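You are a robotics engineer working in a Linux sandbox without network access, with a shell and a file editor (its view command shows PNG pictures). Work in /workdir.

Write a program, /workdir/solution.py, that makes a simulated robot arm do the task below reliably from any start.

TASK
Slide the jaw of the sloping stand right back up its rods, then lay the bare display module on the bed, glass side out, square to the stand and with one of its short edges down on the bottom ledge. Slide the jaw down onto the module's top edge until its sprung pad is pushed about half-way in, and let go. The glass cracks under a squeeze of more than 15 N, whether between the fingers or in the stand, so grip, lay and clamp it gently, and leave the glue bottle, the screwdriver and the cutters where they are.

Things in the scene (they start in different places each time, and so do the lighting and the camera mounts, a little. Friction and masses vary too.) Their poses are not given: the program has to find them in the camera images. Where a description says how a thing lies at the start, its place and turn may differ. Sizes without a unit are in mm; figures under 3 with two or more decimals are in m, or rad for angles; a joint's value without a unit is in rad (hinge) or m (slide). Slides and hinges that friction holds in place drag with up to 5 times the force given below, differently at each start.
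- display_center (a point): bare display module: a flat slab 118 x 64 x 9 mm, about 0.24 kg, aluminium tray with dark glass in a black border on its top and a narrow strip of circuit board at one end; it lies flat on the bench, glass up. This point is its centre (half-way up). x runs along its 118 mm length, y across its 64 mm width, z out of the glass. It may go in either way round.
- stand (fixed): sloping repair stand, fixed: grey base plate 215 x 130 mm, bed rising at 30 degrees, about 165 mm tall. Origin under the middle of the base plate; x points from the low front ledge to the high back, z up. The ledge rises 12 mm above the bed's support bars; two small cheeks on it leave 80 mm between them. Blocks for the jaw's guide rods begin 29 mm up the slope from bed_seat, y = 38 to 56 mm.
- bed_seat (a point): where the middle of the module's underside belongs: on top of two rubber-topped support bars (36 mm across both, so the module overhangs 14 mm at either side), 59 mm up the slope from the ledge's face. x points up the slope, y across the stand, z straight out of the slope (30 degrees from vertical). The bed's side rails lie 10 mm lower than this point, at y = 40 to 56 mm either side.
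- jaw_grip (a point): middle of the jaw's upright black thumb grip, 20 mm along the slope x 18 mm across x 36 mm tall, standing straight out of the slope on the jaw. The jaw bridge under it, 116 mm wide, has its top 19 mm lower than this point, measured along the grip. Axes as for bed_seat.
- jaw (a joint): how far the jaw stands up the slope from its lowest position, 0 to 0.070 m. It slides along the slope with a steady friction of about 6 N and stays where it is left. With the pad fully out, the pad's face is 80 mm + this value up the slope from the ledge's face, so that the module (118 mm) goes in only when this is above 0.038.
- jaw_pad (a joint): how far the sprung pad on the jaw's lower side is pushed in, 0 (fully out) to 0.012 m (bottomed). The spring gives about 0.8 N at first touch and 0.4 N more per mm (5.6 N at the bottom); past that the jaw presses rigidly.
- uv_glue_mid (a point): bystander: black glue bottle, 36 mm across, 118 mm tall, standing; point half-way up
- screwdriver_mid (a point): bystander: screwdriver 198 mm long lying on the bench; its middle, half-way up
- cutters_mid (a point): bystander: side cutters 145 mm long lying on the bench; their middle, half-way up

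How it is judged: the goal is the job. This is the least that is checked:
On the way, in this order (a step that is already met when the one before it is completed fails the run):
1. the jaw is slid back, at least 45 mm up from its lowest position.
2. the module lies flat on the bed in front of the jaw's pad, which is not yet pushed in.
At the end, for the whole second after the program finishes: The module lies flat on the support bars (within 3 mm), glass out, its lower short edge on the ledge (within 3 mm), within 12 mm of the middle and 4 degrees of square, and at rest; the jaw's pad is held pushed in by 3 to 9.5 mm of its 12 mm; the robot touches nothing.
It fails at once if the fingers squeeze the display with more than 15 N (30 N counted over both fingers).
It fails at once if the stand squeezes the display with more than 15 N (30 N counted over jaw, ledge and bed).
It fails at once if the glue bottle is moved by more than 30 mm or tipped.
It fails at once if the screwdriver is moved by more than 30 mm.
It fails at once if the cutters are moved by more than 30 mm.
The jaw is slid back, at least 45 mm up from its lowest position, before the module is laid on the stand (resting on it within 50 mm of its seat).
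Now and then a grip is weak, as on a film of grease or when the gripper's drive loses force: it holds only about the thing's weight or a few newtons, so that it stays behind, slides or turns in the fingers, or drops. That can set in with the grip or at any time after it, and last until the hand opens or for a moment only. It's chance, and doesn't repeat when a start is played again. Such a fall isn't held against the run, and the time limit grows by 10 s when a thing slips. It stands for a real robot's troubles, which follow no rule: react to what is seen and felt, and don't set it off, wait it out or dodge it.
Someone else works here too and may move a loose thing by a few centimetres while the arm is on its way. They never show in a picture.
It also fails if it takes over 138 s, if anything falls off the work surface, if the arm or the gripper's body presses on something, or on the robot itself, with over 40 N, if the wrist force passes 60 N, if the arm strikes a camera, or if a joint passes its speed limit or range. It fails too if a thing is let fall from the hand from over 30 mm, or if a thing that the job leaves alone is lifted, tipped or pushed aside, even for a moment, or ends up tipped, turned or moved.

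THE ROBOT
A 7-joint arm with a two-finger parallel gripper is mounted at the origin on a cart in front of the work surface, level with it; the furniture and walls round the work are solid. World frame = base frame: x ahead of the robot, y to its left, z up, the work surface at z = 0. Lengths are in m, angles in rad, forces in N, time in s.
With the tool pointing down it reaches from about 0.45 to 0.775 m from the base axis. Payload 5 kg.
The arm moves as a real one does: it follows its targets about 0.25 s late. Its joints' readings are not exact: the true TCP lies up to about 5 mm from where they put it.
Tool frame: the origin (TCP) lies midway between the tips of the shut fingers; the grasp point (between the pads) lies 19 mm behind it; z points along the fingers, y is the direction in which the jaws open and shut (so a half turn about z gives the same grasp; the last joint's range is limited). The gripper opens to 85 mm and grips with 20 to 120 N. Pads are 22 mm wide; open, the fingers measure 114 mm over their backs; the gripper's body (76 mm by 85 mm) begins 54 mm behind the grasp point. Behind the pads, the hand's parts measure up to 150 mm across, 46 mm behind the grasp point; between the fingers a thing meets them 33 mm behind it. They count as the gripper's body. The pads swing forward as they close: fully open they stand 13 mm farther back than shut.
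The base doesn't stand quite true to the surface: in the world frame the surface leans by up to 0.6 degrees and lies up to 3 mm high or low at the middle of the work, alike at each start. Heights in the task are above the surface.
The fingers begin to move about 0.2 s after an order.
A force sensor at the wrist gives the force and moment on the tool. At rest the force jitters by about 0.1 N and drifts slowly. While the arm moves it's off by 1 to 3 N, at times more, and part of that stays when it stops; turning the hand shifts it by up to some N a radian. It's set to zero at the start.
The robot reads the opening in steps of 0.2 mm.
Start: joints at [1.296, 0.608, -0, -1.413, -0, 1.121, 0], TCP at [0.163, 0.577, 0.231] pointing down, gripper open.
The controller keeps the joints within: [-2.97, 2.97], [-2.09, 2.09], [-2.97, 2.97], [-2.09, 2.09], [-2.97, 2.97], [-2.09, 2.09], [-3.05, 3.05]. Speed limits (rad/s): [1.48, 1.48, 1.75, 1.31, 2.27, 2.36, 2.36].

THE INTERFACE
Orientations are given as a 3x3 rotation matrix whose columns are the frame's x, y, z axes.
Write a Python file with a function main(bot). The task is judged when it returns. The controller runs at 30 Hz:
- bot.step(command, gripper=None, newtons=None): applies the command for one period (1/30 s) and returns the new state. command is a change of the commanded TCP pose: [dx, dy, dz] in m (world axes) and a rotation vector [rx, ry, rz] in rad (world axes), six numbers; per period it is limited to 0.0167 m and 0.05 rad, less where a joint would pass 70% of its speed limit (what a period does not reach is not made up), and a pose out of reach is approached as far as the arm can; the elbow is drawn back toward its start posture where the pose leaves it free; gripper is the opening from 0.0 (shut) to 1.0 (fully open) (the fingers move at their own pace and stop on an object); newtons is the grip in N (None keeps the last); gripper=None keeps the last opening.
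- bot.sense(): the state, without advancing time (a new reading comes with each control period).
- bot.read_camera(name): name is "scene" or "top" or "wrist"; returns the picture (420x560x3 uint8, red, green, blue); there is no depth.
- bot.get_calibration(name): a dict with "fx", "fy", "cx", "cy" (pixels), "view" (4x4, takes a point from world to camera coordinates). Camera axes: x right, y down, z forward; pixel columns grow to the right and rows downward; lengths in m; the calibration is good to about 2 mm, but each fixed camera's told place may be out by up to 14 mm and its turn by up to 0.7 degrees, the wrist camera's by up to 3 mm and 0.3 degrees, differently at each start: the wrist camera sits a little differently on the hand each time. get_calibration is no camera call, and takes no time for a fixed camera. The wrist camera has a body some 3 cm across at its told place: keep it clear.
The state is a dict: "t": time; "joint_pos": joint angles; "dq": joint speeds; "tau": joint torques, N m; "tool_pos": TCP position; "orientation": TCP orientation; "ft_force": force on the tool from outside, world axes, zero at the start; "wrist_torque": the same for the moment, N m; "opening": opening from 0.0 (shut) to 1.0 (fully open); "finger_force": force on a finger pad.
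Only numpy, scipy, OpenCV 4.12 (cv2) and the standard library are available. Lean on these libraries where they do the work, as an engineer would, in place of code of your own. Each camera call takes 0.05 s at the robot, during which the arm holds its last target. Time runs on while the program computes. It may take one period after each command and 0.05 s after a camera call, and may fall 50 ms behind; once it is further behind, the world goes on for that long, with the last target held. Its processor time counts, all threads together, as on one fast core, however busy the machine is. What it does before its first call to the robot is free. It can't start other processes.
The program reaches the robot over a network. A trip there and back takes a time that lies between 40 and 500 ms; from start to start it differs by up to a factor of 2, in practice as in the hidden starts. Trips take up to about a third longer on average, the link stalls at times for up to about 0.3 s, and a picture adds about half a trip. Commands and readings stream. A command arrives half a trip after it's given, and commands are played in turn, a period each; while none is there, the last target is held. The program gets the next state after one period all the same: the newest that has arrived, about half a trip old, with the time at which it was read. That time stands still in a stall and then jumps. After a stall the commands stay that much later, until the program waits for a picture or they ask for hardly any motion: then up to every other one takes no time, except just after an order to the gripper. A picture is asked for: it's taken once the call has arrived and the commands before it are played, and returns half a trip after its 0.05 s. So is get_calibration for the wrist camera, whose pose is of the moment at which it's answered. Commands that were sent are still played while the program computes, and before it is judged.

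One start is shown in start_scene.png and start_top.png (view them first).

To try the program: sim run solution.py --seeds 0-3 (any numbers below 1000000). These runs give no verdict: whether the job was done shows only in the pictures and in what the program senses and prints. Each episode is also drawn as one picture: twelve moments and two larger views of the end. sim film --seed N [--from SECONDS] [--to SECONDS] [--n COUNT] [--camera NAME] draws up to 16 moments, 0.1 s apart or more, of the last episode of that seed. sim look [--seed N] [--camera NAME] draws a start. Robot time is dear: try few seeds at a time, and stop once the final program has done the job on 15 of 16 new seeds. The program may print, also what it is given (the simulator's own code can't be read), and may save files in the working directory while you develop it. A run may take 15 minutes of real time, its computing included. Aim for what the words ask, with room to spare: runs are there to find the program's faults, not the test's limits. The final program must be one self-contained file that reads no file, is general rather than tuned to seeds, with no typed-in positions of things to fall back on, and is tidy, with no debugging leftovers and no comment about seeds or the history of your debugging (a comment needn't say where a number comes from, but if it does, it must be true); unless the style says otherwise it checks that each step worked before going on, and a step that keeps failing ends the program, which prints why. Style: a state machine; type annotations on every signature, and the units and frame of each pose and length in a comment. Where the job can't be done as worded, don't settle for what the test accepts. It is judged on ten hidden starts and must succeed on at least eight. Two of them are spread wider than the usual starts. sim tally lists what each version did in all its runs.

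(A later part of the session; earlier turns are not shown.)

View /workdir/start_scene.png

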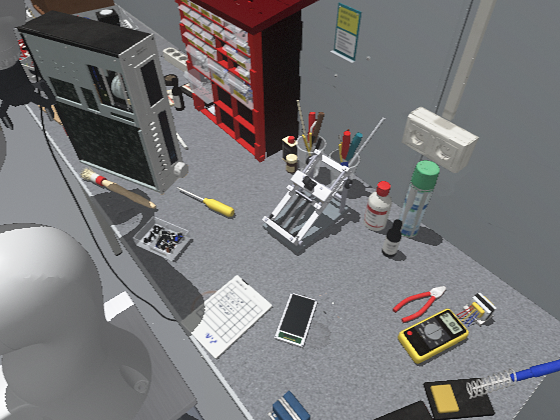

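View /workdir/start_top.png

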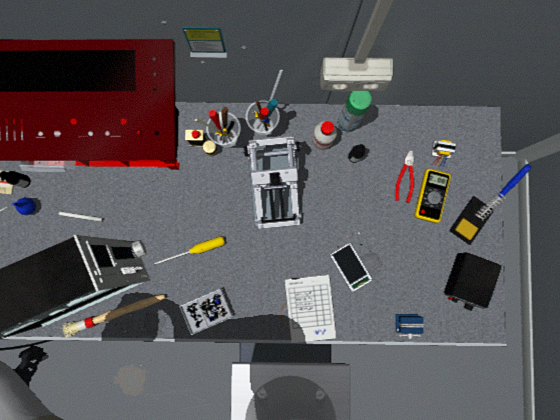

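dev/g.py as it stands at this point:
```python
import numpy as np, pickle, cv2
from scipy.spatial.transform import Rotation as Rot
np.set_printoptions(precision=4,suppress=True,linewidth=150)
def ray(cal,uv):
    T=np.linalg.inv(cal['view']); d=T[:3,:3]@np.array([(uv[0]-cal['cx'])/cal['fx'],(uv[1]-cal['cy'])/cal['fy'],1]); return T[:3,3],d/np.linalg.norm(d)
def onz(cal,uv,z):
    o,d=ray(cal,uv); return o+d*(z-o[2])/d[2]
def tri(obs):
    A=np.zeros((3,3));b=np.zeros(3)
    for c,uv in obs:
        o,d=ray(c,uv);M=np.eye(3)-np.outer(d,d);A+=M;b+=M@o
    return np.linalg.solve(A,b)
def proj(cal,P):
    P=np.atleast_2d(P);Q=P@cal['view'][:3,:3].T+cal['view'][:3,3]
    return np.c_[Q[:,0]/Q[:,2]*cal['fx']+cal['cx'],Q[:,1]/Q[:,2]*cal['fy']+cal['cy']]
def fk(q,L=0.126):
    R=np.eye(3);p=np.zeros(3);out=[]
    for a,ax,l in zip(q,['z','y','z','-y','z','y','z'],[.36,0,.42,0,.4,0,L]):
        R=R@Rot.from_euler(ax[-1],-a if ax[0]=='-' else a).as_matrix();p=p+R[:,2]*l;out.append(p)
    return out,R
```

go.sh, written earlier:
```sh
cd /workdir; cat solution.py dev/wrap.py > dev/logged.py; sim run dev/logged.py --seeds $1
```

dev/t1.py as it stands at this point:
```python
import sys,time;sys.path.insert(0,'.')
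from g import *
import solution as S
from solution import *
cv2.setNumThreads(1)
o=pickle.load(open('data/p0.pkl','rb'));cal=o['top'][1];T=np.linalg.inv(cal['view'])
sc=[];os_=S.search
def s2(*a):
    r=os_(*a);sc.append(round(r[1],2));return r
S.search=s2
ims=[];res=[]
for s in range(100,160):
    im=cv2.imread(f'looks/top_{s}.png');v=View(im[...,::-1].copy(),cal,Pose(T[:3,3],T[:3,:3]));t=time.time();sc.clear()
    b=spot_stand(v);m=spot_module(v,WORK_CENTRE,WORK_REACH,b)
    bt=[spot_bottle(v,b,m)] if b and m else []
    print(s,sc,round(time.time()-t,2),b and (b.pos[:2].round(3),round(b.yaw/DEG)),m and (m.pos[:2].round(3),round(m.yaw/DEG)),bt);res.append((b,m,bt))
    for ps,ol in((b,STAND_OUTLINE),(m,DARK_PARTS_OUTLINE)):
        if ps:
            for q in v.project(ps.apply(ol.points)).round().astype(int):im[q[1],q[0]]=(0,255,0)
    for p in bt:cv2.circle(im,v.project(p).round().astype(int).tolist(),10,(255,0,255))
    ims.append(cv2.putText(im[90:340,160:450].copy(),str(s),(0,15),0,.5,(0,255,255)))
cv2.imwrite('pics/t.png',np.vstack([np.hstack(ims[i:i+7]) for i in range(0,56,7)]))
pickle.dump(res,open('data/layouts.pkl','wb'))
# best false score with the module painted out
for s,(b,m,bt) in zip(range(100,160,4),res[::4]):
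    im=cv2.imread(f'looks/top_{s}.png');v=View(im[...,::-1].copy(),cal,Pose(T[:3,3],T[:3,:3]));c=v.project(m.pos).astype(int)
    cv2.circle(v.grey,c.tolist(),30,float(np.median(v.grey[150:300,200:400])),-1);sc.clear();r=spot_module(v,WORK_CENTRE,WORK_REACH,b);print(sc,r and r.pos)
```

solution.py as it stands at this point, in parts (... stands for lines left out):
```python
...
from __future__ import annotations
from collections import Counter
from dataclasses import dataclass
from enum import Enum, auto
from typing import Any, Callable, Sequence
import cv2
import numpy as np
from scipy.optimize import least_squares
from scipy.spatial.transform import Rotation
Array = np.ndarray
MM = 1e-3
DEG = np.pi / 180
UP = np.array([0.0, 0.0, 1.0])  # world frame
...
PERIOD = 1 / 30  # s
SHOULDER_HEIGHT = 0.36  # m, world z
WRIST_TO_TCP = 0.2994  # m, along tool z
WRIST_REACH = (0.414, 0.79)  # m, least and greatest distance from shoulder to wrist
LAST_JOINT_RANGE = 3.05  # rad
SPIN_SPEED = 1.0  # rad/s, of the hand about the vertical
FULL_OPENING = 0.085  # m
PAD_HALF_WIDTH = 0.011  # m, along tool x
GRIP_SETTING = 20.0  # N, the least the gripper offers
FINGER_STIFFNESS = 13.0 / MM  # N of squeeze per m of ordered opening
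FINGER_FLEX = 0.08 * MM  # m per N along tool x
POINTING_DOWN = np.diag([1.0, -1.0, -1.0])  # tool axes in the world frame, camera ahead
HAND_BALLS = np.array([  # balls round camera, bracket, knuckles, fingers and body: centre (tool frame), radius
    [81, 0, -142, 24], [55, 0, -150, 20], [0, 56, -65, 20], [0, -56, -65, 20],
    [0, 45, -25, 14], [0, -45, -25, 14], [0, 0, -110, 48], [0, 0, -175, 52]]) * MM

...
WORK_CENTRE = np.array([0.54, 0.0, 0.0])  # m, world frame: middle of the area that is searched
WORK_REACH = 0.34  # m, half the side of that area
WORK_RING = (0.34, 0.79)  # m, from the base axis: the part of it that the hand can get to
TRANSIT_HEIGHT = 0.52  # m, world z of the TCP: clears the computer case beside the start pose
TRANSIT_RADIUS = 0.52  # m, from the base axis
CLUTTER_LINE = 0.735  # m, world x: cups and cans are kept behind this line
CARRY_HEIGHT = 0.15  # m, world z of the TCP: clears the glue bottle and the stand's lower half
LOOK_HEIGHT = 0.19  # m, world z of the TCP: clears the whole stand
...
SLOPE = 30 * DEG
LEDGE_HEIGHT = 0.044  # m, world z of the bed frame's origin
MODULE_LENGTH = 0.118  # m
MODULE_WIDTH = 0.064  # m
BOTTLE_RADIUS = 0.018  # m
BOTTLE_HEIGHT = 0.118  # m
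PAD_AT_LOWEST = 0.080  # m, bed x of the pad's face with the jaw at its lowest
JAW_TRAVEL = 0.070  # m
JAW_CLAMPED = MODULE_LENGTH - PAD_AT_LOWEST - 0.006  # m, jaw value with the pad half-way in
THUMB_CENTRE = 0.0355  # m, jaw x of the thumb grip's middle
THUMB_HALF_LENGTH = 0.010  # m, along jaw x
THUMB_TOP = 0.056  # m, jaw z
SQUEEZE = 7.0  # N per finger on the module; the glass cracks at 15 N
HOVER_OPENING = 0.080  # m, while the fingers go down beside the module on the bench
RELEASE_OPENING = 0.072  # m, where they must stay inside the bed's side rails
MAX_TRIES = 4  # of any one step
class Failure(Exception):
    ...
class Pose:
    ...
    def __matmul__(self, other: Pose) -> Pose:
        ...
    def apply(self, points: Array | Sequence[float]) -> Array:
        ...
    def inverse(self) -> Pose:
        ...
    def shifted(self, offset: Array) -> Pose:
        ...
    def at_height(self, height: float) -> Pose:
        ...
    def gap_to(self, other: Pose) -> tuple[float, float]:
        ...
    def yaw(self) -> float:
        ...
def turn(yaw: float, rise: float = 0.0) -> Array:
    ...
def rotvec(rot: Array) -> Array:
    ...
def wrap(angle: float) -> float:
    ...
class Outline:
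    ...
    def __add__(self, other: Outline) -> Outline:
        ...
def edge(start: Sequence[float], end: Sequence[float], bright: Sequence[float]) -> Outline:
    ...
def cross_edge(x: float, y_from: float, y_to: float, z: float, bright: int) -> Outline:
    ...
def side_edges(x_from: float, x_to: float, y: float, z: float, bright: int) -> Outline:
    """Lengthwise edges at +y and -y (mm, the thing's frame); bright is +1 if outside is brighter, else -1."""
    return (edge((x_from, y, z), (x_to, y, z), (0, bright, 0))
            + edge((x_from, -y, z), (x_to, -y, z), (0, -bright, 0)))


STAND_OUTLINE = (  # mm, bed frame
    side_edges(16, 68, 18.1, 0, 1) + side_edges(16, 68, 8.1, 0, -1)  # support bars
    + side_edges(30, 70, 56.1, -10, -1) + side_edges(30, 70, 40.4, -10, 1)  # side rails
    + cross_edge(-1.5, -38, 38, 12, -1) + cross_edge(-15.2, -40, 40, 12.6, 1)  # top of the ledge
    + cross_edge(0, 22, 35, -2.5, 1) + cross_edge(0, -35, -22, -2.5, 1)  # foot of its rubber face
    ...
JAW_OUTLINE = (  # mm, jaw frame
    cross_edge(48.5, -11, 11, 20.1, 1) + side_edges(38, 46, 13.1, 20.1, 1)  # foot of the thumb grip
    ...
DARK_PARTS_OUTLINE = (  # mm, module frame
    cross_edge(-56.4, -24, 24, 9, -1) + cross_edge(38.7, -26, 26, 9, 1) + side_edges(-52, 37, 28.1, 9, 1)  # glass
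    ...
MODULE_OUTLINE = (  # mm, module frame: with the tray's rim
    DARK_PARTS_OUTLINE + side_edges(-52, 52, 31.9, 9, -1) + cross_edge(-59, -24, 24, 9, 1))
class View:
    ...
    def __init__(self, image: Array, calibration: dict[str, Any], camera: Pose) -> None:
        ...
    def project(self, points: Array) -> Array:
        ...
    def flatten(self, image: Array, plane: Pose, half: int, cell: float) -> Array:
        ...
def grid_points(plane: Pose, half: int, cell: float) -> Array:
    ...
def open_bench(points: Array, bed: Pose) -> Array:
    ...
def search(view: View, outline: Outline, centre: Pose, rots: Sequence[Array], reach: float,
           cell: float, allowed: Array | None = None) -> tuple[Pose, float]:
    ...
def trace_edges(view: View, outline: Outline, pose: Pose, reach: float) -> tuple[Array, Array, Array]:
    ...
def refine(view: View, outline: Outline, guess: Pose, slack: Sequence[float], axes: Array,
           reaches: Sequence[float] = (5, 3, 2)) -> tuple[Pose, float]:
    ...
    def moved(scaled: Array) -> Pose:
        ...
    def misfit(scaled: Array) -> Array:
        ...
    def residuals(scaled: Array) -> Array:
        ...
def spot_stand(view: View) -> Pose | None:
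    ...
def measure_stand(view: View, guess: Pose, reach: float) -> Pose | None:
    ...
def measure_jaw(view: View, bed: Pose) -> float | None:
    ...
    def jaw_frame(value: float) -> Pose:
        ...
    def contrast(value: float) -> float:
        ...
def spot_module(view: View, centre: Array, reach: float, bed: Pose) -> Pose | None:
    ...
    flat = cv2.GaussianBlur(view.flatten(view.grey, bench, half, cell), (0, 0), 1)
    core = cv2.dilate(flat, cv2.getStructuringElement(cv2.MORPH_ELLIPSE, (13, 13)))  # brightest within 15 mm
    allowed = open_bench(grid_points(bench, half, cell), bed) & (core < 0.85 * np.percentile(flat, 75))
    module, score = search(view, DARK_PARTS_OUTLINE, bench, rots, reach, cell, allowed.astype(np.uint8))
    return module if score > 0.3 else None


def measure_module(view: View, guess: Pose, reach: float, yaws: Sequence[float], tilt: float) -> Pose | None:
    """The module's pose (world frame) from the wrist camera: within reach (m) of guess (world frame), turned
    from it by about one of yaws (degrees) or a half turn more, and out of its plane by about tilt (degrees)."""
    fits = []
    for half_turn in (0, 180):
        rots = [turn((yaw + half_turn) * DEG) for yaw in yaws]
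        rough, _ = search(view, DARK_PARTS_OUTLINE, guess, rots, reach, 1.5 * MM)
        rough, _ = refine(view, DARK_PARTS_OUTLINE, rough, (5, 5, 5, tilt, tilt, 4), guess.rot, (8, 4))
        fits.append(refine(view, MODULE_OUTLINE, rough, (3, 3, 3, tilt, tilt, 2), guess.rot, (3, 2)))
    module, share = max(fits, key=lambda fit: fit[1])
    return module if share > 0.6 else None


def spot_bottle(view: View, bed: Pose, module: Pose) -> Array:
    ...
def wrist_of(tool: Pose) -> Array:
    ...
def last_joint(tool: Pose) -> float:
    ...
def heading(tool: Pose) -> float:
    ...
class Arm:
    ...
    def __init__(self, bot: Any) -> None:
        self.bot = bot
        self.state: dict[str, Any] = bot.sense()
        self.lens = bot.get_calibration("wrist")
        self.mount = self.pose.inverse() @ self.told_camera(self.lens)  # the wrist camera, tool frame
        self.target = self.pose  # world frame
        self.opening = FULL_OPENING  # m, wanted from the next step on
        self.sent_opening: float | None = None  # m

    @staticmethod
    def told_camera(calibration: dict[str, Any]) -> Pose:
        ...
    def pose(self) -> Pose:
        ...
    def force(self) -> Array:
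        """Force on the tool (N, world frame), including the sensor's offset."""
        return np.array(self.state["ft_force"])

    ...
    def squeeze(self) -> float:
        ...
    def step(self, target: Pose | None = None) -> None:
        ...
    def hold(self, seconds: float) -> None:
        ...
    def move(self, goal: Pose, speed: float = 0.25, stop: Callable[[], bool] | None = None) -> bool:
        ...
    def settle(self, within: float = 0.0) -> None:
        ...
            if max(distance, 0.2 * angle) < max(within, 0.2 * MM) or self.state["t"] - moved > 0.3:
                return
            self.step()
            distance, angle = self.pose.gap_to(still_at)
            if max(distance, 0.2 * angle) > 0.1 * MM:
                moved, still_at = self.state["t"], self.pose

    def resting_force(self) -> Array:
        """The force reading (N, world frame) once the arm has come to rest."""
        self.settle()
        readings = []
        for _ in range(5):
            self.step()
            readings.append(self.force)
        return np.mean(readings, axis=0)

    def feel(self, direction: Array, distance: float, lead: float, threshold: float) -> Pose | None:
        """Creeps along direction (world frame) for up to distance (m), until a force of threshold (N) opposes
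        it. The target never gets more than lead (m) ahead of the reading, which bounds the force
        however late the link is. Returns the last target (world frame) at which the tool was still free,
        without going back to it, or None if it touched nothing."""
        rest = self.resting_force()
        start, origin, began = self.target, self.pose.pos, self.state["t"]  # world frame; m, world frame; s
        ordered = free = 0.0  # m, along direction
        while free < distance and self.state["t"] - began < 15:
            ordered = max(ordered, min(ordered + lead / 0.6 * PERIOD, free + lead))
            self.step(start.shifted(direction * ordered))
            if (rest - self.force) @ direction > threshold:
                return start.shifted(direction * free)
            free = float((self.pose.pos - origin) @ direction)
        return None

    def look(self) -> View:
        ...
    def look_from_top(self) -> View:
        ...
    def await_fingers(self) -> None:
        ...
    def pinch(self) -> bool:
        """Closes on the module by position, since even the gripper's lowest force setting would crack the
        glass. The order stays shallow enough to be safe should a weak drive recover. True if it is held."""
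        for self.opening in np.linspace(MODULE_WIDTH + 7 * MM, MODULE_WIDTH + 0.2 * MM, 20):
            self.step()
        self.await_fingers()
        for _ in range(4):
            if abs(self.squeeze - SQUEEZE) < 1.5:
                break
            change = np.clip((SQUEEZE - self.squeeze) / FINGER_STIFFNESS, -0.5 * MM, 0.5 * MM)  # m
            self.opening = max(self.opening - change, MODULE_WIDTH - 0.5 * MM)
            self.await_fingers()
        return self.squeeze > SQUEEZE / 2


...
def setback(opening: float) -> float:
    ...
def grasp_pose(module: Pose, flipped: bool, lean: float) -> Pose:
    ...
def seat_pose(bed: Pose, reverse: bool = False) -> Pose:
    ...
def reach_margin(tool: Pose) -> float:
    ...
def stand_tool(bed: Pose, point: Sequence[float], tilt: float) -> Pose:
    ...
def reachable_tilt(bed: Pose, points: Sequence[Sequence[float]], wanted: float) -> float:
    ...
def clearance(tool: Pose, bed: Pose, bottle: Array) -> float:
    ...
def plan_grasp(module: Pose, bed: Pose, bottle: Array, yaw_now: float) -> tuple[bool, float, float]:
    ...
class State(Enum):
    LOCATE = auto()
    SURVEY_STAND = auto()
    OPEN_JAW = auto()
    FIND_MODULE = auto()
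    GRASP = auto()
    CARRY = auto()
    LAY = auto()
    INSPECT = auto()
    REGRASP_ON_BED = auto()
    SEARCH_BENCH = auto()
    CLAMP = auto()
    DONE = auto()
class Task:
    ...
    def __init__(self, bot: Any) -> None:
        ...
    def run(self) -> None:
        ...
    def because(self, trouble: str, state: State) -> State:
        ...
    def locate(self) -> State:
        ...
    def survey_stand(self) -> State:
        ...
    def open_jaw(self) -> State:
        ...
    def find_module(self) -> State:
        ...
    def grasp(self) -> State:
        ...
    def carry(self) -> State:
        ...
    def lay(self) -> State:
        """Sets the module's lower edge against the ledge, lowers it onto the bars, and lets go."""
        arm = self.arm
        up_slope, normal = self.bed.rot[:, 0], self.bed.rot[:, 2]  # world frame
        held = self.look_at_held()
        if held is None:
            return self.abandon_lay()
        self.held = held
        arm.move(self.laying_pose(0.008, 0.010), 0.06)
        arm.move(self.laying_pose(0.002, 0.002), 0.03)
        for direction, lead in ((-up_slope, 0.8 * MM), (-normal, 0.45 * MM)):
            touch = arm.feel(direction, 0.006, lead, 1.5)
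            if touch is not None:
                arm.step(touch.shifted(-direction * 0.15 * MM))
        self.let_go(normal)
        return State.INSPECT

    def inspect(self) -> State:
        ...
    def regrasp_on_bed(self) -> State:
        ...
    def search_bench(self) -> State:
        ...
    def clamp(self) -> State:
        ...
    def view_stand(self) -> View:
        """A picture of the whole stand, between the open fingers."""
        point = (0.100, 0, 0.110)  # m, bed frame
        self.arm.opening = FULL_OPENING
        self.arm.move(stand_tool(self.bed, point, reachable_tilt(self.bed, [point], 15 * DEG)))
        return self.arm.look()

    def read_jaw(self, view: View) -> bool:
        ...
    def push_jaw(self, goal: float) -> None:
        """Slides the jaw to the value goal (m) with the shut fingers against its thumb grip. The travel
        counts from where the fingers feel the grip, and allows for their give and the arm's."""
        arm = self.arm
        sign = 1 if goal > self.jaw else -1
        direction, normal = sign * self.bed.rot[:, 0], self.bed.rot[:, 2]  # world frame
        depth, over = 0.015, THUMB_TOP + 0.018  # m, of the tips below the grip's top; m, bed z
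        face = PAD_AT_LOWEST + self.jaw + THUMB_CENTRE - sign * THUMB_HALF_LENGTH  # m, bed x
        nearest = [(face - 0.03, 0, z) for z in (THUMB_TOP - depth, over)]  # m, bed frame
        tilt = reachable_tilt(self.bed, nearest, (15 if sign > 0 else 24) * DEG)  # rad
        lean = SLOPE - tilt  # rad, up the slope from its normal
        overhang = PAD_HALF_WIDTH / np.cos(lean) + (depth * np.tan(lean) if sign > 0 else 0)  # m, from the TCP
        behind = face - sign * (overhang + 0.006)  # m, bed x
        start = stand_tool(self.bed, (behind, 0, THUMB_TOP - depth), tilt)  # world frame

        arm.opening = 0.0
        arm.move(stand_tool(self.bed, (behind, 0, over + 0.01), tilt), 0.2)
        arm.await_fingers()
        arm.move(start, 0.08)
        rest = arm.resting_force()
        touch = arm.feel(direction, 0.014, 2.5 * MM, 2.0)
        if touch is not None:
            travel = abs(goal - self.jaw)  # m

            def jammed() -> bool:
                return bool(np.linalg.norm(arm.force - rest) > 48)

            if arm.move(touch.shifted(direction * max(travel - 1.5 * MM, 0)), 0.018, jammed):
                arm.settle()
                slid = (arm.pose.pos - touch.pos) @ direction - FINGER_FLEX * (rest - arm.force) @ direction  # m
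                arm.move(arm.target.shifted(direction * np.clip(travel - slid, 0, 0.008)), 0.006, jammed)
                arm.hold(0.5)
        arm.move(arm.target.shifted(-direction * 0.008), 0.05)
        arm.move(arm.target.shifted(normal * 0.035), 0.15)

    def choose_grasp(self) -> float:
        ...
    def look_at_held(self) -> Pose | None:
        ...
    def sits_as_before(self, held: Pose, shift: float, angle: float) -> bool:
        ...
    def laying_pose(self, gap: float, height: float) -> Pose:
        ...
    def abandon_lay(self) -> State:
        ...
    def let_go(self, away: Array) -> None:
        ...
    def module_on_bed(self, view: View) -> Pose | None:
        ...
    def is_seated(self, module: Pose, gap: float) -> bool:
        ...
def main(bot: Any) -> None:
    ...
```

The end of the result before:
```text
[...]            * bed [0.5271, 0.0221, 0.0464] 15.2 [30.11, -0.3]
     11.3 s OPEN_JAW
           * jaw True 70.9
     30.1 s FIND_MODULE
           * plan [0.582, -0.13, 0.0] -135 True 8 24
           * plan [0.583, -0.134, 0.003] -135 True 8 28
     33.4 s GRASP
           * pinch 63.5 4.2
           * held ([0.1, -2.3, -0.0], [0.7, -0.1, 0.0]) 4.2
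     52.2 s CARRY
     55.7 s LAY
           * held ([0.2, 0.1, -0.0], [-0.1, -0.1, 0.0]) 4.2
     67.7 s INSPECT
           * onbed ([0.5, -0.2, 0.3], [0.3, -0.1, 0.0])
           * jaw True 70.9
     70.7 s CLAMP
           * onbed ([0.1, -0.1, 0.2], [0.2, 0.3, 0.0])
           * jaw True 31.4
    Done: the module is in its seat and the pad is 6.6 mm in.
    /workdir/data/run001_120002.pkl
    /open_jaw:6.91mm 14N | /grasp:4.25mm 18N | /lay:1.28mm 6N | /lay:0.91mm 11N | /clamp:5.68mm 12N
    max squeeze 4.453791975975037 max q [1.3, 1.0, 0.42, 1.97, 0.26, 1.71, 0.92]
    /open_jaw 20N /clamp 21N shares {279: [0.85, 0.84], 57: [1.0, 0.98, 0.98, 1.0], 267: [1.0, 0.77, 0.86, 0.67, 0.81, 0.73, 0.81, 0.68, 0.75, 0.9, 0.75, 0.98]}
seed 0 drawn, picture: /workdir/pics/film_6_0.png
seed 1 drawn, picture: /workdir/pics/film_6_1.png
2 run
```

```bash
cd /workdir; cat > dev/show.py <<'E'
import sys,glob;sys.path.insert(0,'.')
from g import *
L=pickle.load(open(glob.glob(f'data/run{int(sys.argv[1]):03d}_*.pkl')[0],'rb'))
im=[cv2.putText(x[0][...,::-1].copy(),f"{i} {x[5]} {x[4]['t']:.1f}",(5,15),0,.5,(0,255,255)) for i,x in enumerate(L['pics'])];n=(len(im)+3)//4*4;im+=[im[0]*0]*4
cv2.imwrite('pics/t.png',np.vstack([np.hstack(im[i:i+4]) for i in range(0,n,4)]))
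if len(sys.argv)>2:
  for x in [x for x in L['log'] if sys.argv[2] in x['tag']][::int(sys.argv[3])]:print(round(x['t'],2),x['tag'],round(x['g']*1e3,2),round(x['opening']*85,2),round(x['finger_force'],2),x['ft_force'].round(1),(x['cp']*1e3).round(1),((x['tool_pos']-x['cp'])*1e3).round(2))
E
python3 dev/show.py 0 pinch 5;python3 dev/show.py 1 pinch 5
```

View /workdir/pics/t.png

View /workdir/pics/film_6_1.png

```text
40.53 /grasp/pinch 71.0 80.02 8.65 [ 0.8 -0.8 16.2] [491.  -98.7   0.3] [-0.99 -0.6  -6.52]
40.8 /grasp/pinch 69.21 80.02 0.0 [ 2.8 -2.1 -1.2] [491.  -98.7   0.3] [-0.98 -0.48 -5.45]
40.91 /grasp/pinch 67.42 80.02 0.0 [ 2.7 -2.3 -1.2] [491.  -98.7   0.3] [-0.74 -0.37 -4.08]
41.12 /grasp/pinch 65.63 80.02 0.0 [ 2.9 -2.  -1.1] [491.  -98.7   0.3] [-0.23 -0.13 -1.34]
41.27 /grasp/pinch 64.2 73.33 0.0 [ 3.3 -2.1 -1.4] [491.  -98.7   0.3] [-0.08 -0.07 -0.48]
41.44 /grasp/pinch 64.2 68.8 0.0 [ 3.2 -2.  -1.4] [491.  -98.7   0.3] [-0.01 -0.02 -0.13]
41.58 /grasp/pinch 64.2 67.36 0.0 [ 3.4 -2.2 -1.5] [491.  -98.7   0.3] [-0.02 -0.02 -0.05]
41.78 /grasp/pinch 64.2 65.21 0.0 [ 3.2 -2.1 -1.5] [491.  -98.7   0.3] [ 0.   -0.   -0.01]
41.92 /grasp/pinch 64.2 64.26 0.27 [ 3.  -1.6 -0.8] [491.  -98.7   0.3] [-0.02  0.03 -0.01]
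42.13 /grasp/pinch 64.2 64.26 0.27 [ 3.2 -1.7 -1. ] [491.  -98.7   0.3] [-0.02  0.02 -0.01]
42.25 /grasp/pinch 64.2 64.26 0.27 [ 3.1 -1.7 -1.1] [491.  -98.7   0.3] [-0.01  0.02  0.  ]
42.42 /grasp/pinch 63.7 64.26 0.27 [ 2.8 -1.6 -0.8] [491.  -98.7   0.3] [-0.01  0.02  0.01]
42.55 /grasp/pinch 63.7 64.26 0.27 [ 2.9 -1.6 -0.9] [491.  -98.7   0.3] [-0.02  0.02  0.01]
42.81 /grasp/pinch 63.7 64.26 0.27 [ 3.1 -1.6 -1. ] [491.  -98.7   0.3] [-0.02  0.02 -0.  ]
42.97 /grasp/pinch 63.7 64.26 0.27 [ 3.1 -1.6 -0.9] [491.  -98.7   0.3] [-0.01  0.01  0.  ]
43.12 /grasp/pinch 63.7 63.78 0.59 [ 3.  -1.5 -0.7] [491.  -98.7   0.3] [-0.01  0.02  0.  ]
43.28 /grasp/pinch 63.7 63.78 0.59 [ 3.  -1.7 -0.8] [491.  -98.7   0.3] [-0.02  0.02  0.01]
43.41 /grasp/pinch 63.7 63.78 0.59 [ 2.8 -1.4 -0.9] [491.  -98.7   0.3] [-0.    0.01  0.01]
43.51 /grasp/pinch 63.5 63.78 0.59 [ 2.9 -1.6 -0.7] [491.  -98.7   0.3] [-0.01  0.04  0.02]
43.73 /grasp/pinch 63.5 63.78 0.59 [ 3.  -1.4 -0.6] [491.  -98.7   0.3] [0.01 0.04 0.01]
43.88 /grasp/pinch 63.5 63.78 0.59 [ 3.  -1.8 -0.7] [491.  -98.7   0.3] [0.   0.02 0.02]
44.12 /grasp/pinch 63.5 63.78 0.59 [ 2.9 -1.8 -0.7] [491.  -98.7   0.3] [-0.01  0.01  0.01]
44.28 /grasp/pinch 63.5 63.54 3.97 [ 2.9 -1.2  1. ] [491.  -98.7   0.3] [0.   0.03 0.04]
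44.47 /grasp/pinch 63.5 63.54 3.97 [ 2.7 -1.5  1. ] [491.  -98.7   0.3] [-0.    0.02  0.04]
44.61 /grasp/pinch 63.5 63.54 3.97 [ 2.8 -1.4  1.1] [491.  -98.7   0.3] [-0.01  0.02  0.03]
44.67 /grasp/pinch 63.5 63.54 3.97 [ 2.8 -1.4  0.7] [491.  -98.7   0.3] [-0.02  0.03  0.03]
44.96 /grasp/pinch 63.5 63.54 3.97 [ 2.6 -1.5  1.1] [491.  -98.7   0.3] [-0.    0.03  0.04]
45.1 /grasp/pinch 63.5 63.54 3.98 [ 2.9 -1.2  0.8] [491.  -98.7   0.3] [-0.01  0.01  0.04]
45.27 /grasp/pinch 63.5 63.54 3.97 [ 2.6 -1.3  1. ] [491.  -98.7   0.3] [-0.01  0.04  0.03]
45.42 /grasp/pinch 63.5 63.54 3.97 [ 2.7 -1.5  0.9] [491.  -98.7   0.3] [-0.01  0.02  0.04]
45.56 /grasp/pinch 63.5 63.54 3.97 [ 2.7 -1.5  0.9] [491.  -98.7   0.3] [-0.01  0.03  0.03]
45.77 /grasp/pinch 63.5 63.54 3.97 [ 2.6 -1.3  0.8] [491.  -98.7   0.3] [-0.01  0.02  0.04]
45.97 /grasp/pinch 63.5 63.54 3.98 [ 2.8 -1.5  0.9] [491.  -98.7   0.3] [-0.01  0.02  0.03]
46.13 /grasp/pinch 63.5 63.54 3.98 [ 2.7 -1.4  1. ] [491.  -98.7   0.3] [-0.01  0.02  0.03]
46.29 /grasp/pinch 63.5 63.54 3.97 [ 2.8 -1.4  0.8] [491.  -98.7   0.3] [-0.01  0.03  0.04]
46.47 /grasp/pinch 63.5 63.54 3.97 [ 3.1 -1.5  0.8] [491.  -98.7   0.3] [-0.01  0.02  0.04]
46.63 /grasp/pinch 63.5 63.54 3.98 [ 2.8 -1.5  1. ] [491.  -98.7   0.3] [0.   0.01 0.04]
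43.34 /grasp/pinch 71.0 80.02 6.67 [-4.8  1.  13.7] [ 581.3 -135.8    0.7] [-0.34 -0.59 -6.4 ]
43.61 /grasp/pinch 69.21 80.02 6.91 [-5.3  1.1 14.1] [ 581.3 -135.8    0.7] [-0.35 -0.6  -6.44]
43.83 /grasp/pinch 67.42 80.02 0.0 [-0.8 -0.2  0.1] [ 581.3 -135.8    0.7] [-0.46 -0.46 -5.48]
44.01 /grasp/pinch 65.63 80.02 0.0 [-1.2 -0.5  0.8] [ 581.3 -135.8    0.7] [-0.24 -0.23 -3.09]
44.17 /grasp/pinch 64.2 80.02 0.0 [-1.1 -0.2  0.6] [ 581.3 -135.8    0.7] [-0.08 -0.11 -1.2 ]
44.33 /grasp/pinch 64.2 69.99 0.0 [-1.1 -0.1 -0.1] [ 581.3 -135.8    0.7] [-0.02 -0.01 -0.36]
44.5 /grasp/pinch 64.2 68.8 0.0 [-1.1 -0.1  0.1] [ 581.3 -135.8    0.7] [-0.01 -0.   -0.1 ]
44.6 /grasp/pinch 64.2 68.32 0.34 [-0.6 -0.5  0.4] [ 581.3 -135.8    0.7] [-0.   -0.01 -0.04]
44.77 /grasp/pinch 64.2 66.41 0.35 [-0.9 -0.5  0.3] [ 581.3 -135.8    0.7] [ 0.08 -0.03  0.04]
45.0 /grasp/pinch 64.2 64.26 0.29 [-0.7 -0.8  0.5] [ 581.3 -135.8    0.7] [ 0.08 -0.03  0.05]
45.17 /grasp/pinch 64.2 64.26 0.27 [-1.  -0.8  0.8] [ 581.3 -135.8    0.7] [ 0.06 -0.03  0.04]
45.26 /grasp/pinch 63.7 64.26 0.27 [-0.7 -0.8  0.9] [ 581.3 -135.8    0.7] [ 0.07 -0.05  0.05]
45.42 /grasp/pinch 63.7 64.26 0.27 [-0.8 -0.8  0.5] [ 581.3 -135.8    0.7] [ 0.06 -0.02  0.03]
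45.67 /grasp/pinch 63.7 64.26 0.27 [-0.8 -0.8  0.5] [ 581.3 -135.8    0.7] [ 0.07 -0.02  0.05]
45.83 /grasp/pinch 63.7 64.26 0.27 [-0.7 -0.7  0.5] [ 581.3 -135.8    0.7] [ 0.06 -0.02  0.05]
45.98 /grasp/pinch 63.7 64.26 0.27 [-0.9 -0.7  0.4] [ 581.3 -135.8    0.7] [ 0.05 -0.03  0.03]
46.17 /grasp/pinch 63.7 63.78 0.82 [-1.1 -0.7  0.7] [ 581.3 -135.8    0.7] [ 0.06 -0.02  0.06]
46.33 /grasp/pinch 63.7 63.78 0.83 [-1.2 -0.6  0.9] [ 581.3 -135.8    0.7] [ 0.08 -0.02  0.05]
46.4 /grasp/pinch 63.5 63.78 0.83 [-0.9 -0.6  0.9] [ 581.3 -135.8    0.7] [ 0.07 -0.02  0.05]
46.68 /grasp/pinch 63.5 63.78 0.83 [-1.2 -0.7  0.8] [ 581.3 -135.8    0.7] [ 0.06 -0.05  0.04]
46.85 /grasp/pinch 63.5 63.78 0.83 [-1.1 -0.8  0.7] [ 581.3 -135.8    0.7] [ 0.06 -0.03  0.05]
47.01 /grasp/pinch 63.5 63.78 0.83 [-1.  -0.8  1. ] [ 581.3 -135.8    0.7] [ 0.06 -0.04  0.03]
47.17 /grasp/pinch 63.5 63.78 0.83 [-1.2 -0.7  0.8] [ 581.3 -135.8    0.7] [ 0.07 -0.03  0.06]
47.19 /grasp/pinch 63.5 63.54 2.32 [-1.1 -0.4  3.1] [ 581.3 -135.8    0.7] [ 0.07 -0.04  0.06]
47.34 /grasp/pinch 63.5 63.54 4.15 [-1.2 -0.5  2.1] [ 581.3 -135.8    0.7] [ 0.07 -0.03  0.08]
47.65 /grasp/pinch 63.5 63.54 4.16 [-1.3 -0.4  2.2] [ 581.3 -135.8    0.7] [ 0.05 -0.04  0.08]
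47.82 /grasp/pinch 63.5 63.54 4.16 [-1.  -0.6  2.2] [ 581.3 -135.8    0.7] [ 0.07 -0.04  0.09]
48.02 /grasp/pinch 63.5 63.54 4.16 [-1.2 -0.4  2. ] [ 581.3 -135.8    0.7] [ 0.07 -0.02  0.09]
48.13 /grasp/pinch 63.5 63.54 4.16 [-1.3 -0.6  2. ] [ 581.3 -135.8    0.7] [ 0.07 -0.04  0.08]
48.34 /grasp/pinch 63.5 63.54 4.16 [-1.2 -0.6  2.4] [ 581.3 -135.8    0.7] [ 0.07 -0.03  0.08]
48.5 /grasp/pinch 63.5 63.54 4.16 [-1.  -0.3  2.3] [ 581.3 -135.8    0.7] [ 0.08 -0.03  0.09]
48.66 /grasp/pinch 63.5 63.54 4.16 [-1.4 -0.5  2.1] [ 581.3 -135.8    0.7] [ 0.07 -0.01  0.08]
48.81 /grasp/pinch 63.5 63.54 4.16 [-1.3 -0.7  2.3] [ 581.3 -135.8    0.7] [ 0.07 -0.03  0.09]
48.93 /grasp/pinch 63.5 63.54 4.16 [-1.2 -0.5  2.1] [ 581.3 -135.8    0.7] [ 0.08 -0.03  0.09]
49.1 /grasp/pinch 63.5 63.54 4.16 [-1.4 -0.5  2.4] [ 581.3 -135.8    0.7] [ 0.08 -0.03  0.08]
49.3 /grasp/pinch 63.5 63.54 4.16 [-1.4 -0.7  2.4] [ 581.3 -135.8    0.7] [ 0.07 -0.04  0.09]
49.5 /grasp/pinch 63.5 63.54 4.16 [-1.2 -0.5  2.2] [ 581.3 -135.8    0.7] [ 0.07 -0.01  0.09]
49.67 /grasp/pinch 63.5 63.54 4.16 [-1.2 -0.6  2. ] [ 581.3 -135.8    0.7] [ 0.07 -0.    0.08]
```

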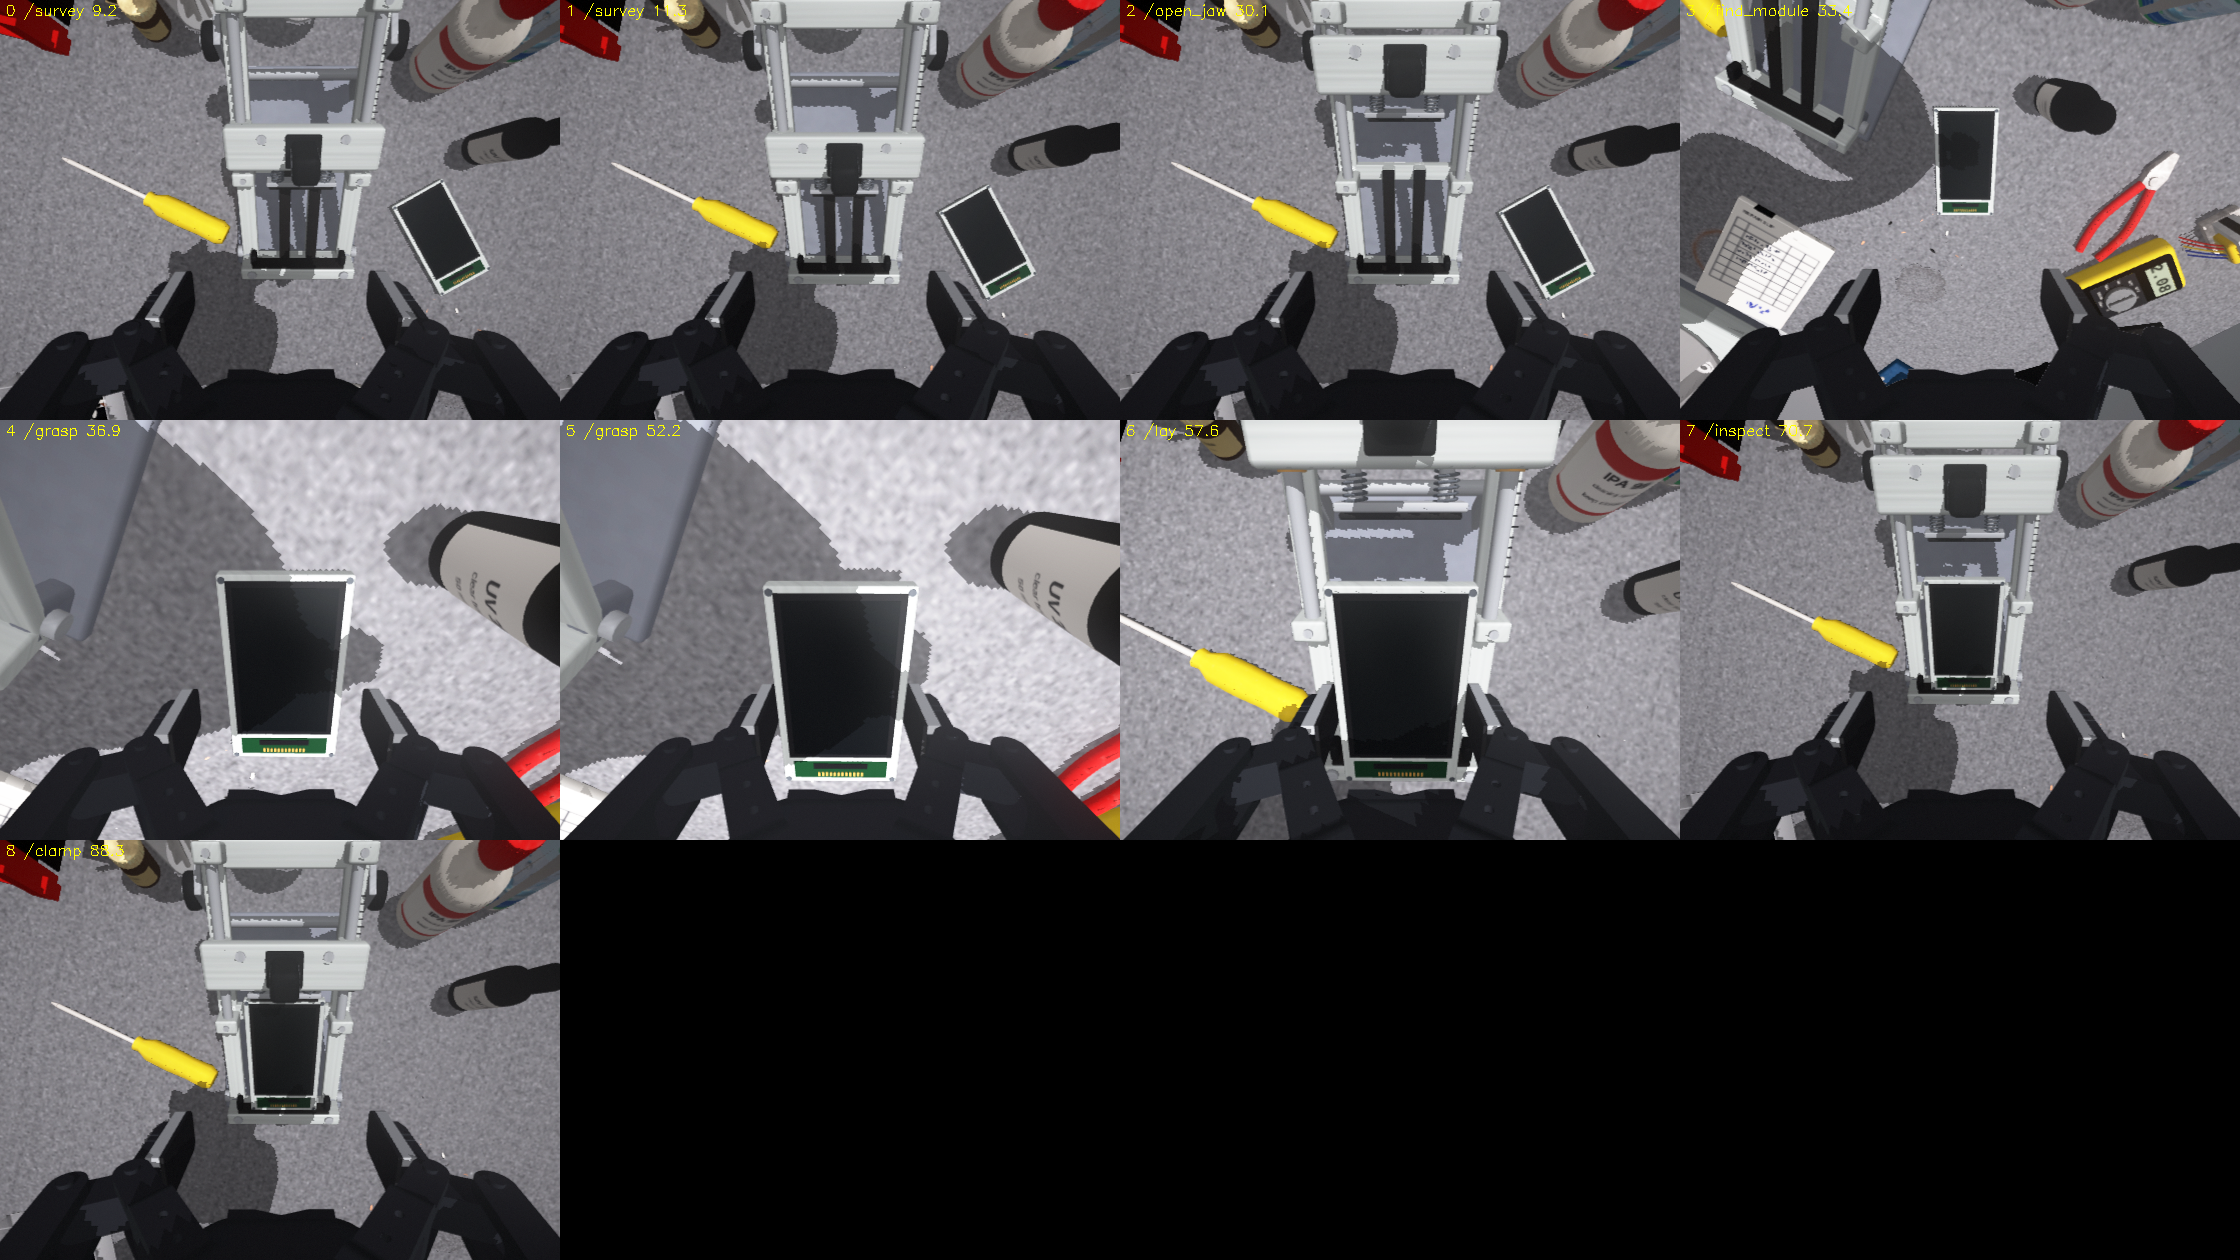

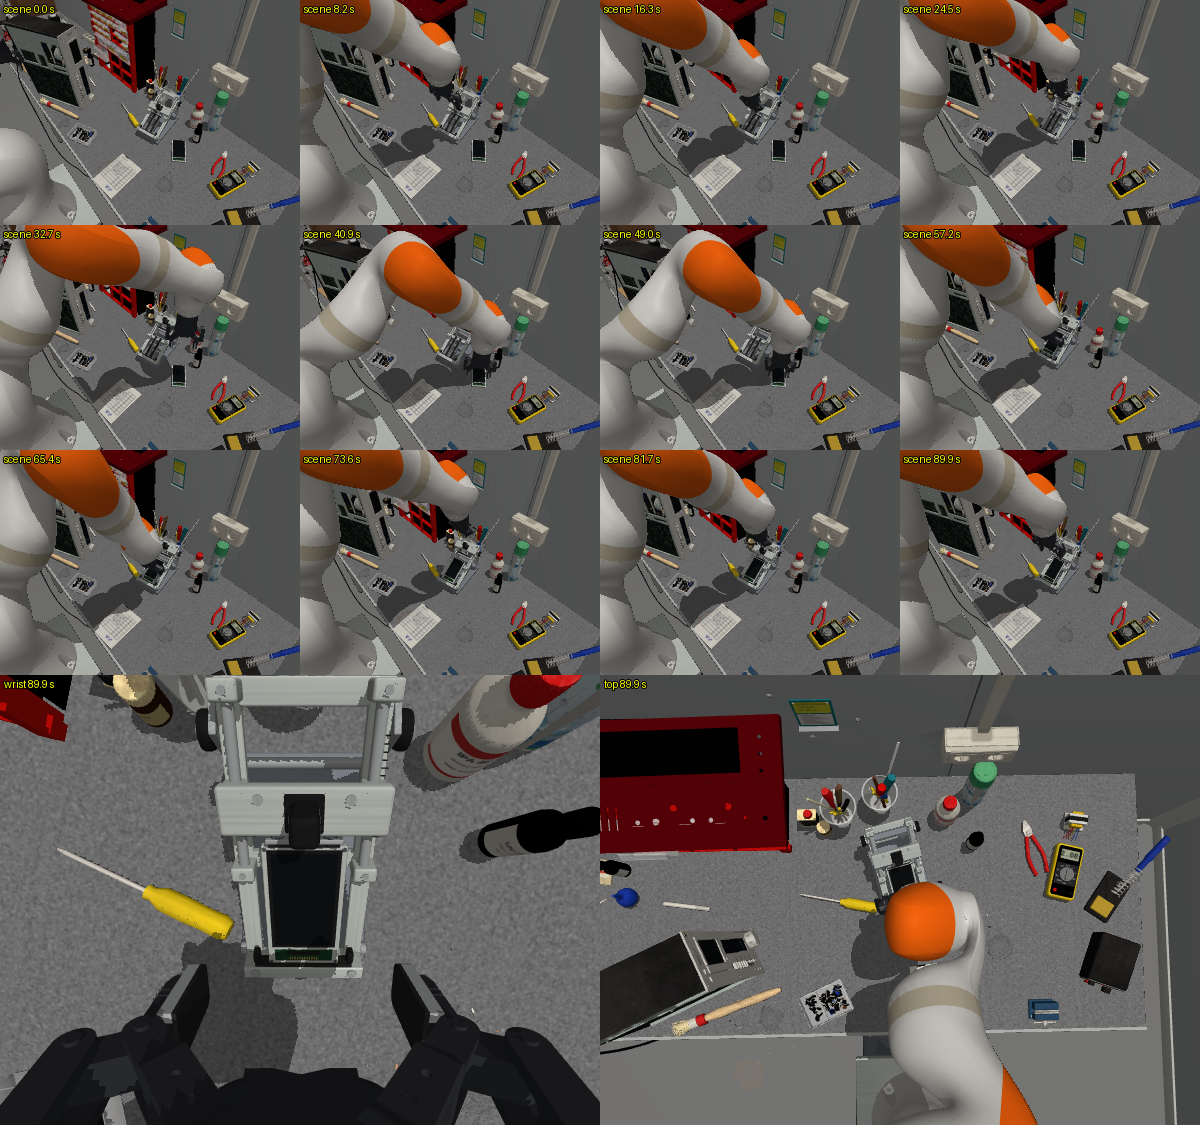

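```bash
cd /workdir; python3 - <<'E'
s=open('solution.py').read()
def R(a,b):
    global s
    assert a in s,a
    s=s.replace(a,b)
R("cross_edge(-1.5, -38, 38, 12, -1) + cross_edge(-15.2,","cross_edge(-2.1, -38, 38, 12, -1) + cross_edge(-15.8,")
R("35, -2.5, 1) + cross_edge(0, -35, -22, -2.5, 1)","35, -1.9, 1) + cross_edge(0, -35, -22, -1.9, 1)")
R("222.3","221.7");R("206.7","206.1")
R("FINGER_STIFFNESS = 13.0","FINGER_STIFFNESS = 17.0")
a=s.index("        for self.opening in np.linspace");b=s.index("        return self.squeeze > SQUEEZE / 2")
s=s[:a]+'''        first, tightest = MODULE_WIDTH - 0.4 * MM, MODULE_WIDTH - 0.8 * MM  # m: about 2 N and 9 N
        for opening in np.linspace(MODULE_WIDTH + 7 * MM, first, 20):
            self.opening = float(opening)
            self.step()
        self.await_fingers()
        for _ in range(3):
            opening = max(self.opening - (SQUEEZE - self.squeeze) / FINGER_STIFFNESS, tightest)  # m
            if abs(opening - self.opening) < 0.08 * MM:
                break
            self.opening = opening
            self.await_fingers()
'''+s[b:]
R("    module, share = max(fits, key=lambda fit: fit[1])\n","    module, share = max(fits, key=lambda fit: fit[1] + board_greenness(view, fit[0]))\n")
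R("def measure_module(",'''def board_greenness(view: View, module: Pose) -> float:
    """How green (0 for grey, at most 1) the picture is where the module (world frame) would have its board."""
    spots = np.array([[x, y, 9] for x in (45, 48, 51) for y in (-23, -20, 20, 23)]) * MM  # m, module frame
    pixels = view.project(module.apply(spots))[None].astype(np.float32)
    red, green, blue = cv2.remap(view.image, pixels, None, cv2.INTER_LINEAR)[0].mean(axis=0)
    return float((green - (red + blue) / 2) / (green + 12))


def measure_module(''')
R("point = (0.100, 0, 0.110)","point = (0.110, 0, 0.115)")
R("self.laying_pose(0.002, 0.002)","self.laying_pose(0.002, 0.0025)")
R("0.45 * MM","0.4 * MM")
a=s.index("    def resting_force");b=s.index("    def feel")
s=s[:a]+'''    def tare(self) -> None:
        """Lets the arm come to rest and takes the force there as zero."""
        self.settle()
        readings = []
        for _ in range(5):
            self.step()
            readings.append(self.state["ft_force"])
        self.force_zero = np.mean(readings, axis=0)

'''+s[b:]
R('''"""Force on the tool (N, world frame), including the sensor's offset."""
        return np.array(self.state["ft_force"])''','''"""Force on the tool (N, world frame) since the last tare."""
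        return np.array(self.state["ft_force"]) - self.force_zero''')
R("        self.sent_opening: float | None = None  # m\n","        self.sent_opening: float | None = None  # m\n        self.force_zero = np.zeros(3)  # N, world frame\n")
R("        rest = self.resting_force()\n","        self.tare()\n");R("(rest - self.force) @ direction > threshold","-self.force @ direction > threshold")
R("        rest = arm.resting_force()\n","");R("arm.force - rest","arm.force");R("- FINGER_FLEX * (rest - arm.force) @ direction","+ FINGER_FLEX * arm.force @ direction")
open('solution.py','w').write(s)
E
bash dev/go.sh 2-5
```

```text
seed 2: ran (81.98 s, 1.23 s of it while the program computed)
  peaks (forces smoothed over 0.04 s; joint_speed as a share of its limit): {'wrist_N': 21.1, 'joint_speed': 0.46}; upsets: ['display was moved 19 mm at 30.9 s']
  printed:
      0.0 s LOCATE
      5.7 s SURVEY_STAND
           * jaw True 14.3
           * bed [0.4852, 0.1654, 0.044] -12.7 [30.08, 0.07]
     11.2 s OPEN_JAW
           * jaw True 70.9
     28.0 s FIND_MODULE
           * plan [0.495, -0.217, 0.0] 45 False 14 61
           * plan [0.515, -0.231, 0.002] 45 False 14 45
     32.4 s GRASP
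           * pinch 63.32 7.4
           * held ([-0.1, -0.2, 0.0], [-0.8, -0.1, 0.0]) 7.5
     46.8 s CARRY
     51.5 s LAY
           * held ([-0.1, -0.1, 0.0], [0.0, 0.1, 0.0]) 7.5
     62.6 s INSPECT
           * onbed ([0.6, -0.4, 0.5], [-0.1, -0.4, 0.0])
           * jaw True 70.9
     65.2 s CLAMP
           * onbed ([0.5, -0.5, 0.5], [-0.1, -0.4, -0.0])
           * jaw True 31.5
    Done: the module is in its seat and the pad is 6.5 mm in.
    /workdir/data/run003_283063.pkl
    /open_jaw:8.05mm 14N | /grasp:4.08mm 18N | /lay:1.4mm 6N | /lay:0.72mm 11N | /clamp:4.25mm 11N
    max squeeze 7.741186022758484 max q [1.3, 0.97, 0.37, 1.92, 0.23, 1.71, 1.02]
    /open_jaw 21N /clamp 21N shares {279: [0.97, 0.95], 57: [0.98, 0.93, 0.93, 0.98], 267: [1.0, 0.7, 0.98, 0.72, 0.96, 0.81, 0.9, 0.77, 0.96, 0.66, 0.93, 0.75]}
seed 3: ran (83.78 s, 1.18 s of it while the program computed)
  peaks (forces smoothed over 0.04 s; joint_speed as a share of its limit): {'wrist_N': 24.17, 'joint_speed': 0.42}; upsets: ['display was moved 25 mm at 7.8 s']
  printed:
      0.0 s LOCATE
      5.6 s SURVEY_STAND
           * jaw True 2.8
           * bed [0.4814, 0.0196, 0.0467] 3.3 [29.81, -0.11]
     11.0 s OPEN_JAW
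           * jaw True 70.7
     27.9 s FIND_MODULE
           * plan [0.469, -0.165, 0.0] 50 True 14 25
           * plan [0.457, -0.145, 0.002] 51 True 14 25
     32.6 s GRASP
           * pinch 63.33 7.2
           * held ([0.1, -0.3, -0.0], [-0.9, -0.5, -0.1]) 7.3
     47.3 s CARRY
     51.8 s LAY
           * held ([0.1, -0.0, 0.1], [-0.1, -0.1, -0.1]) 7.4
     62.7 s INSPECT
           * onbed ([0.6, -0.3, 1.2], [0.0, 0.3, 0.1])
           * jaw True 70.9
     65.2 s CLAMP
           * onbed ([-0.1, -0.2, 1.1], [-0.0, 0.8, 0.1])
           * jaw True 31.4
    Done: the module is in its seat and the pad is 6.6 mm in.
    /workdir/data/run002_280388.pkl
    /open_jaw:5.75mm 11N | /grasp:5.04mm 23N | /lay:1.41mm 5N | /lay:0.48mm 14N | /clamp:6.69mm 10N
    max squeeze 7.69435778260231 max q [1.3, 0.81, 0.47, 2.03, 0.53, 1.7, 1.62]
    /open_jaw 25N /clamp 17N shares {279: [0.96, 0.99], 57: [0.82, 0.82, 0.81, 0.98], 267: [0.88, 0.73, 0.75, 0.54, 0.92, 0.77, 0.82, 0.7, 0.72, 0.94, 0.7, 0.91]}
seed 4: ran (99.77 s, 1.17 s of it while the program computed)
  peaks (forces smoothed over 0.04 s; joint_speed as a share of its limit): {'wrist_N': 24.82, 'joint_speed': 0.4}
  printed:
      0.0 s LOCATE
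      5.4 s SURVEY_STAND
           * jaw True 14.3
           * bed [0.525, 0.0591, 0.0439] -12.7 [29.84, -0.04]
     10.6 s OPEN_JAW
           * jaw True 70.7
     25.6 s FIND_MODULE
           * plan [0.56, -0.181, 0.0] -70 False 14 57
           * plan [0.565, -0.182, -0.001] -71 False 16 51
     29.1 s GRASP
           * pinch 63.32 7.4
           * held ([-0.1, 0.3, 0.1], [0.7, -0.3, 0.0]) 7.5
     41.2 s CARRY
     45.0 s LAY
           * held ([0.1, 0.0, 0.3], [0.0, -0.0, -0.1]) 7.5
     55.9 s INSPECT
           * onbed ([-1.9, -0.2, 1.7], [0.2, 4.9, 0.1])
            the module is not in its seat
     58.4 s REGRASP_ON_BED
           * pinch 63.34 7.9
     70.3 s LAY
           * held ([2.3, 0.2, 0.1], [-0.0, -5.6, -0.1]) 8.1
     80.4 s INSPECT
           * onbed ([0.7, -0.1, 0.5], [-0.1, -0.8, 0.0])
           * jaw True 70.7
     82.9 s CLAMP
           * onbed ([-2.0, 0.0, 1.6], [0.2, 4.9, -0.0])
    Stopped: after clamping, the module is not seen in its seat under the jaw.
    /workdir/data/run005_308732.pkl
    /open_jaw:5.16mm 13N | /grasp:1.39mm 16N | /lay:1.16mm 5N | /lay:0.6mm 3N | /regrasp_on_bed:Nonemm 1N | /lay:1.52mm 6N | /lay:0.51mm 2N | /clamp:5.86mm 10N
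    max squeeze 8.358321636915207 max q [1.3, 1.05, 0.44, 1.85, 0.27, 1.7, 0.78]
    /open_jaw 25N /clamp 20N shares {279: [0.9, 0.99], 57: [1.0, 0.88, 0.88], 267: [1.0, 0.69, 0.92, 0.66, 0.9, 0.74, 0.87, 0.74, 0.84, 0.64, 0.87, 0.93, 0.64, 0.83, 0.67]}
seed 5: ran (83.94 s, 1.04 s of it while the program computed)
  peaks (forces smoothed over 0.04 s; joint_speed as a share of its limit): {'wrist_N': 24.92, 'joint_speed': 0.4}
  printed:
      0.0 s LOCATE
      5.4 s SURVEY_STAND
           * jaw True 2.1
           * bed [0.4795, 0.0527, 0.0443] -6.4 [30.03, -0.09]
     11.1 s OPEN_JAW
           * jaw True 70.9
     27.4 s FIND_MODULE
           * plan [0.349, -0.235, 0.0] 135 True 16 35
           * plan [0.352, -0.241, -0.002] 136 True 14 26
     31.8 s GRASP
           * pinch 63.31 7.8
           * held ([0.0, 0.4, 0.1], [-0.2, 0.4, -0.0]) 7.9
     45.7 s CARRY
     50.1 s LAY
           * held ([0.2, -0.0, 0.1], [0.1, 0.1, -0.1]) 7.9
     62.2 s INSPECT
           * onbed ([0.1, -0.5, 0.8], [0.2, 0.0, 0.0])
           * jaw True 70.9
     64.9 s CLAMP
           * onbed ([-0.3, -0.5, 0.8], [-0.0, 0.5, 0.1])
           * jaw True 31.5
    Done: the module is in its seat and the pad is 6.5 mm in.
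    /workdir/data/run004_285821.pkl
    /open_jaw:3.59mm 14N | /grasp:2.3mm 26N | /lay:1.85mm 6N | /lay:0.43mm 16N | /clamp:8.01mm 12N
    max squeeze 8.080122023820877 max q [1.3, 0.84, 0.44, 2.02, 0.26, 1.7, 0.48]
    /open_jaw 26N /clamp 22N shares {279: [0.95, 0.98], 57: [0.88, 0.86, 0.86, 1.0], 267: [1.0, 0.77, 0.87, 0.65, 0.86, 0.79, 0.82, 0.78, 0.78, 0.99, 0.73, 0.94]}
seed 2 drawn, picture: /workdir/pics/film_10_2.png
seed 3 drawn, picture: /workdir/pics/film_10_3.png
seed 4 drawn, picture: /workdir/pics/film_10_4.png
seed 5 drawn, picture: /workdir/pics/film_10_5.png
4 run
```

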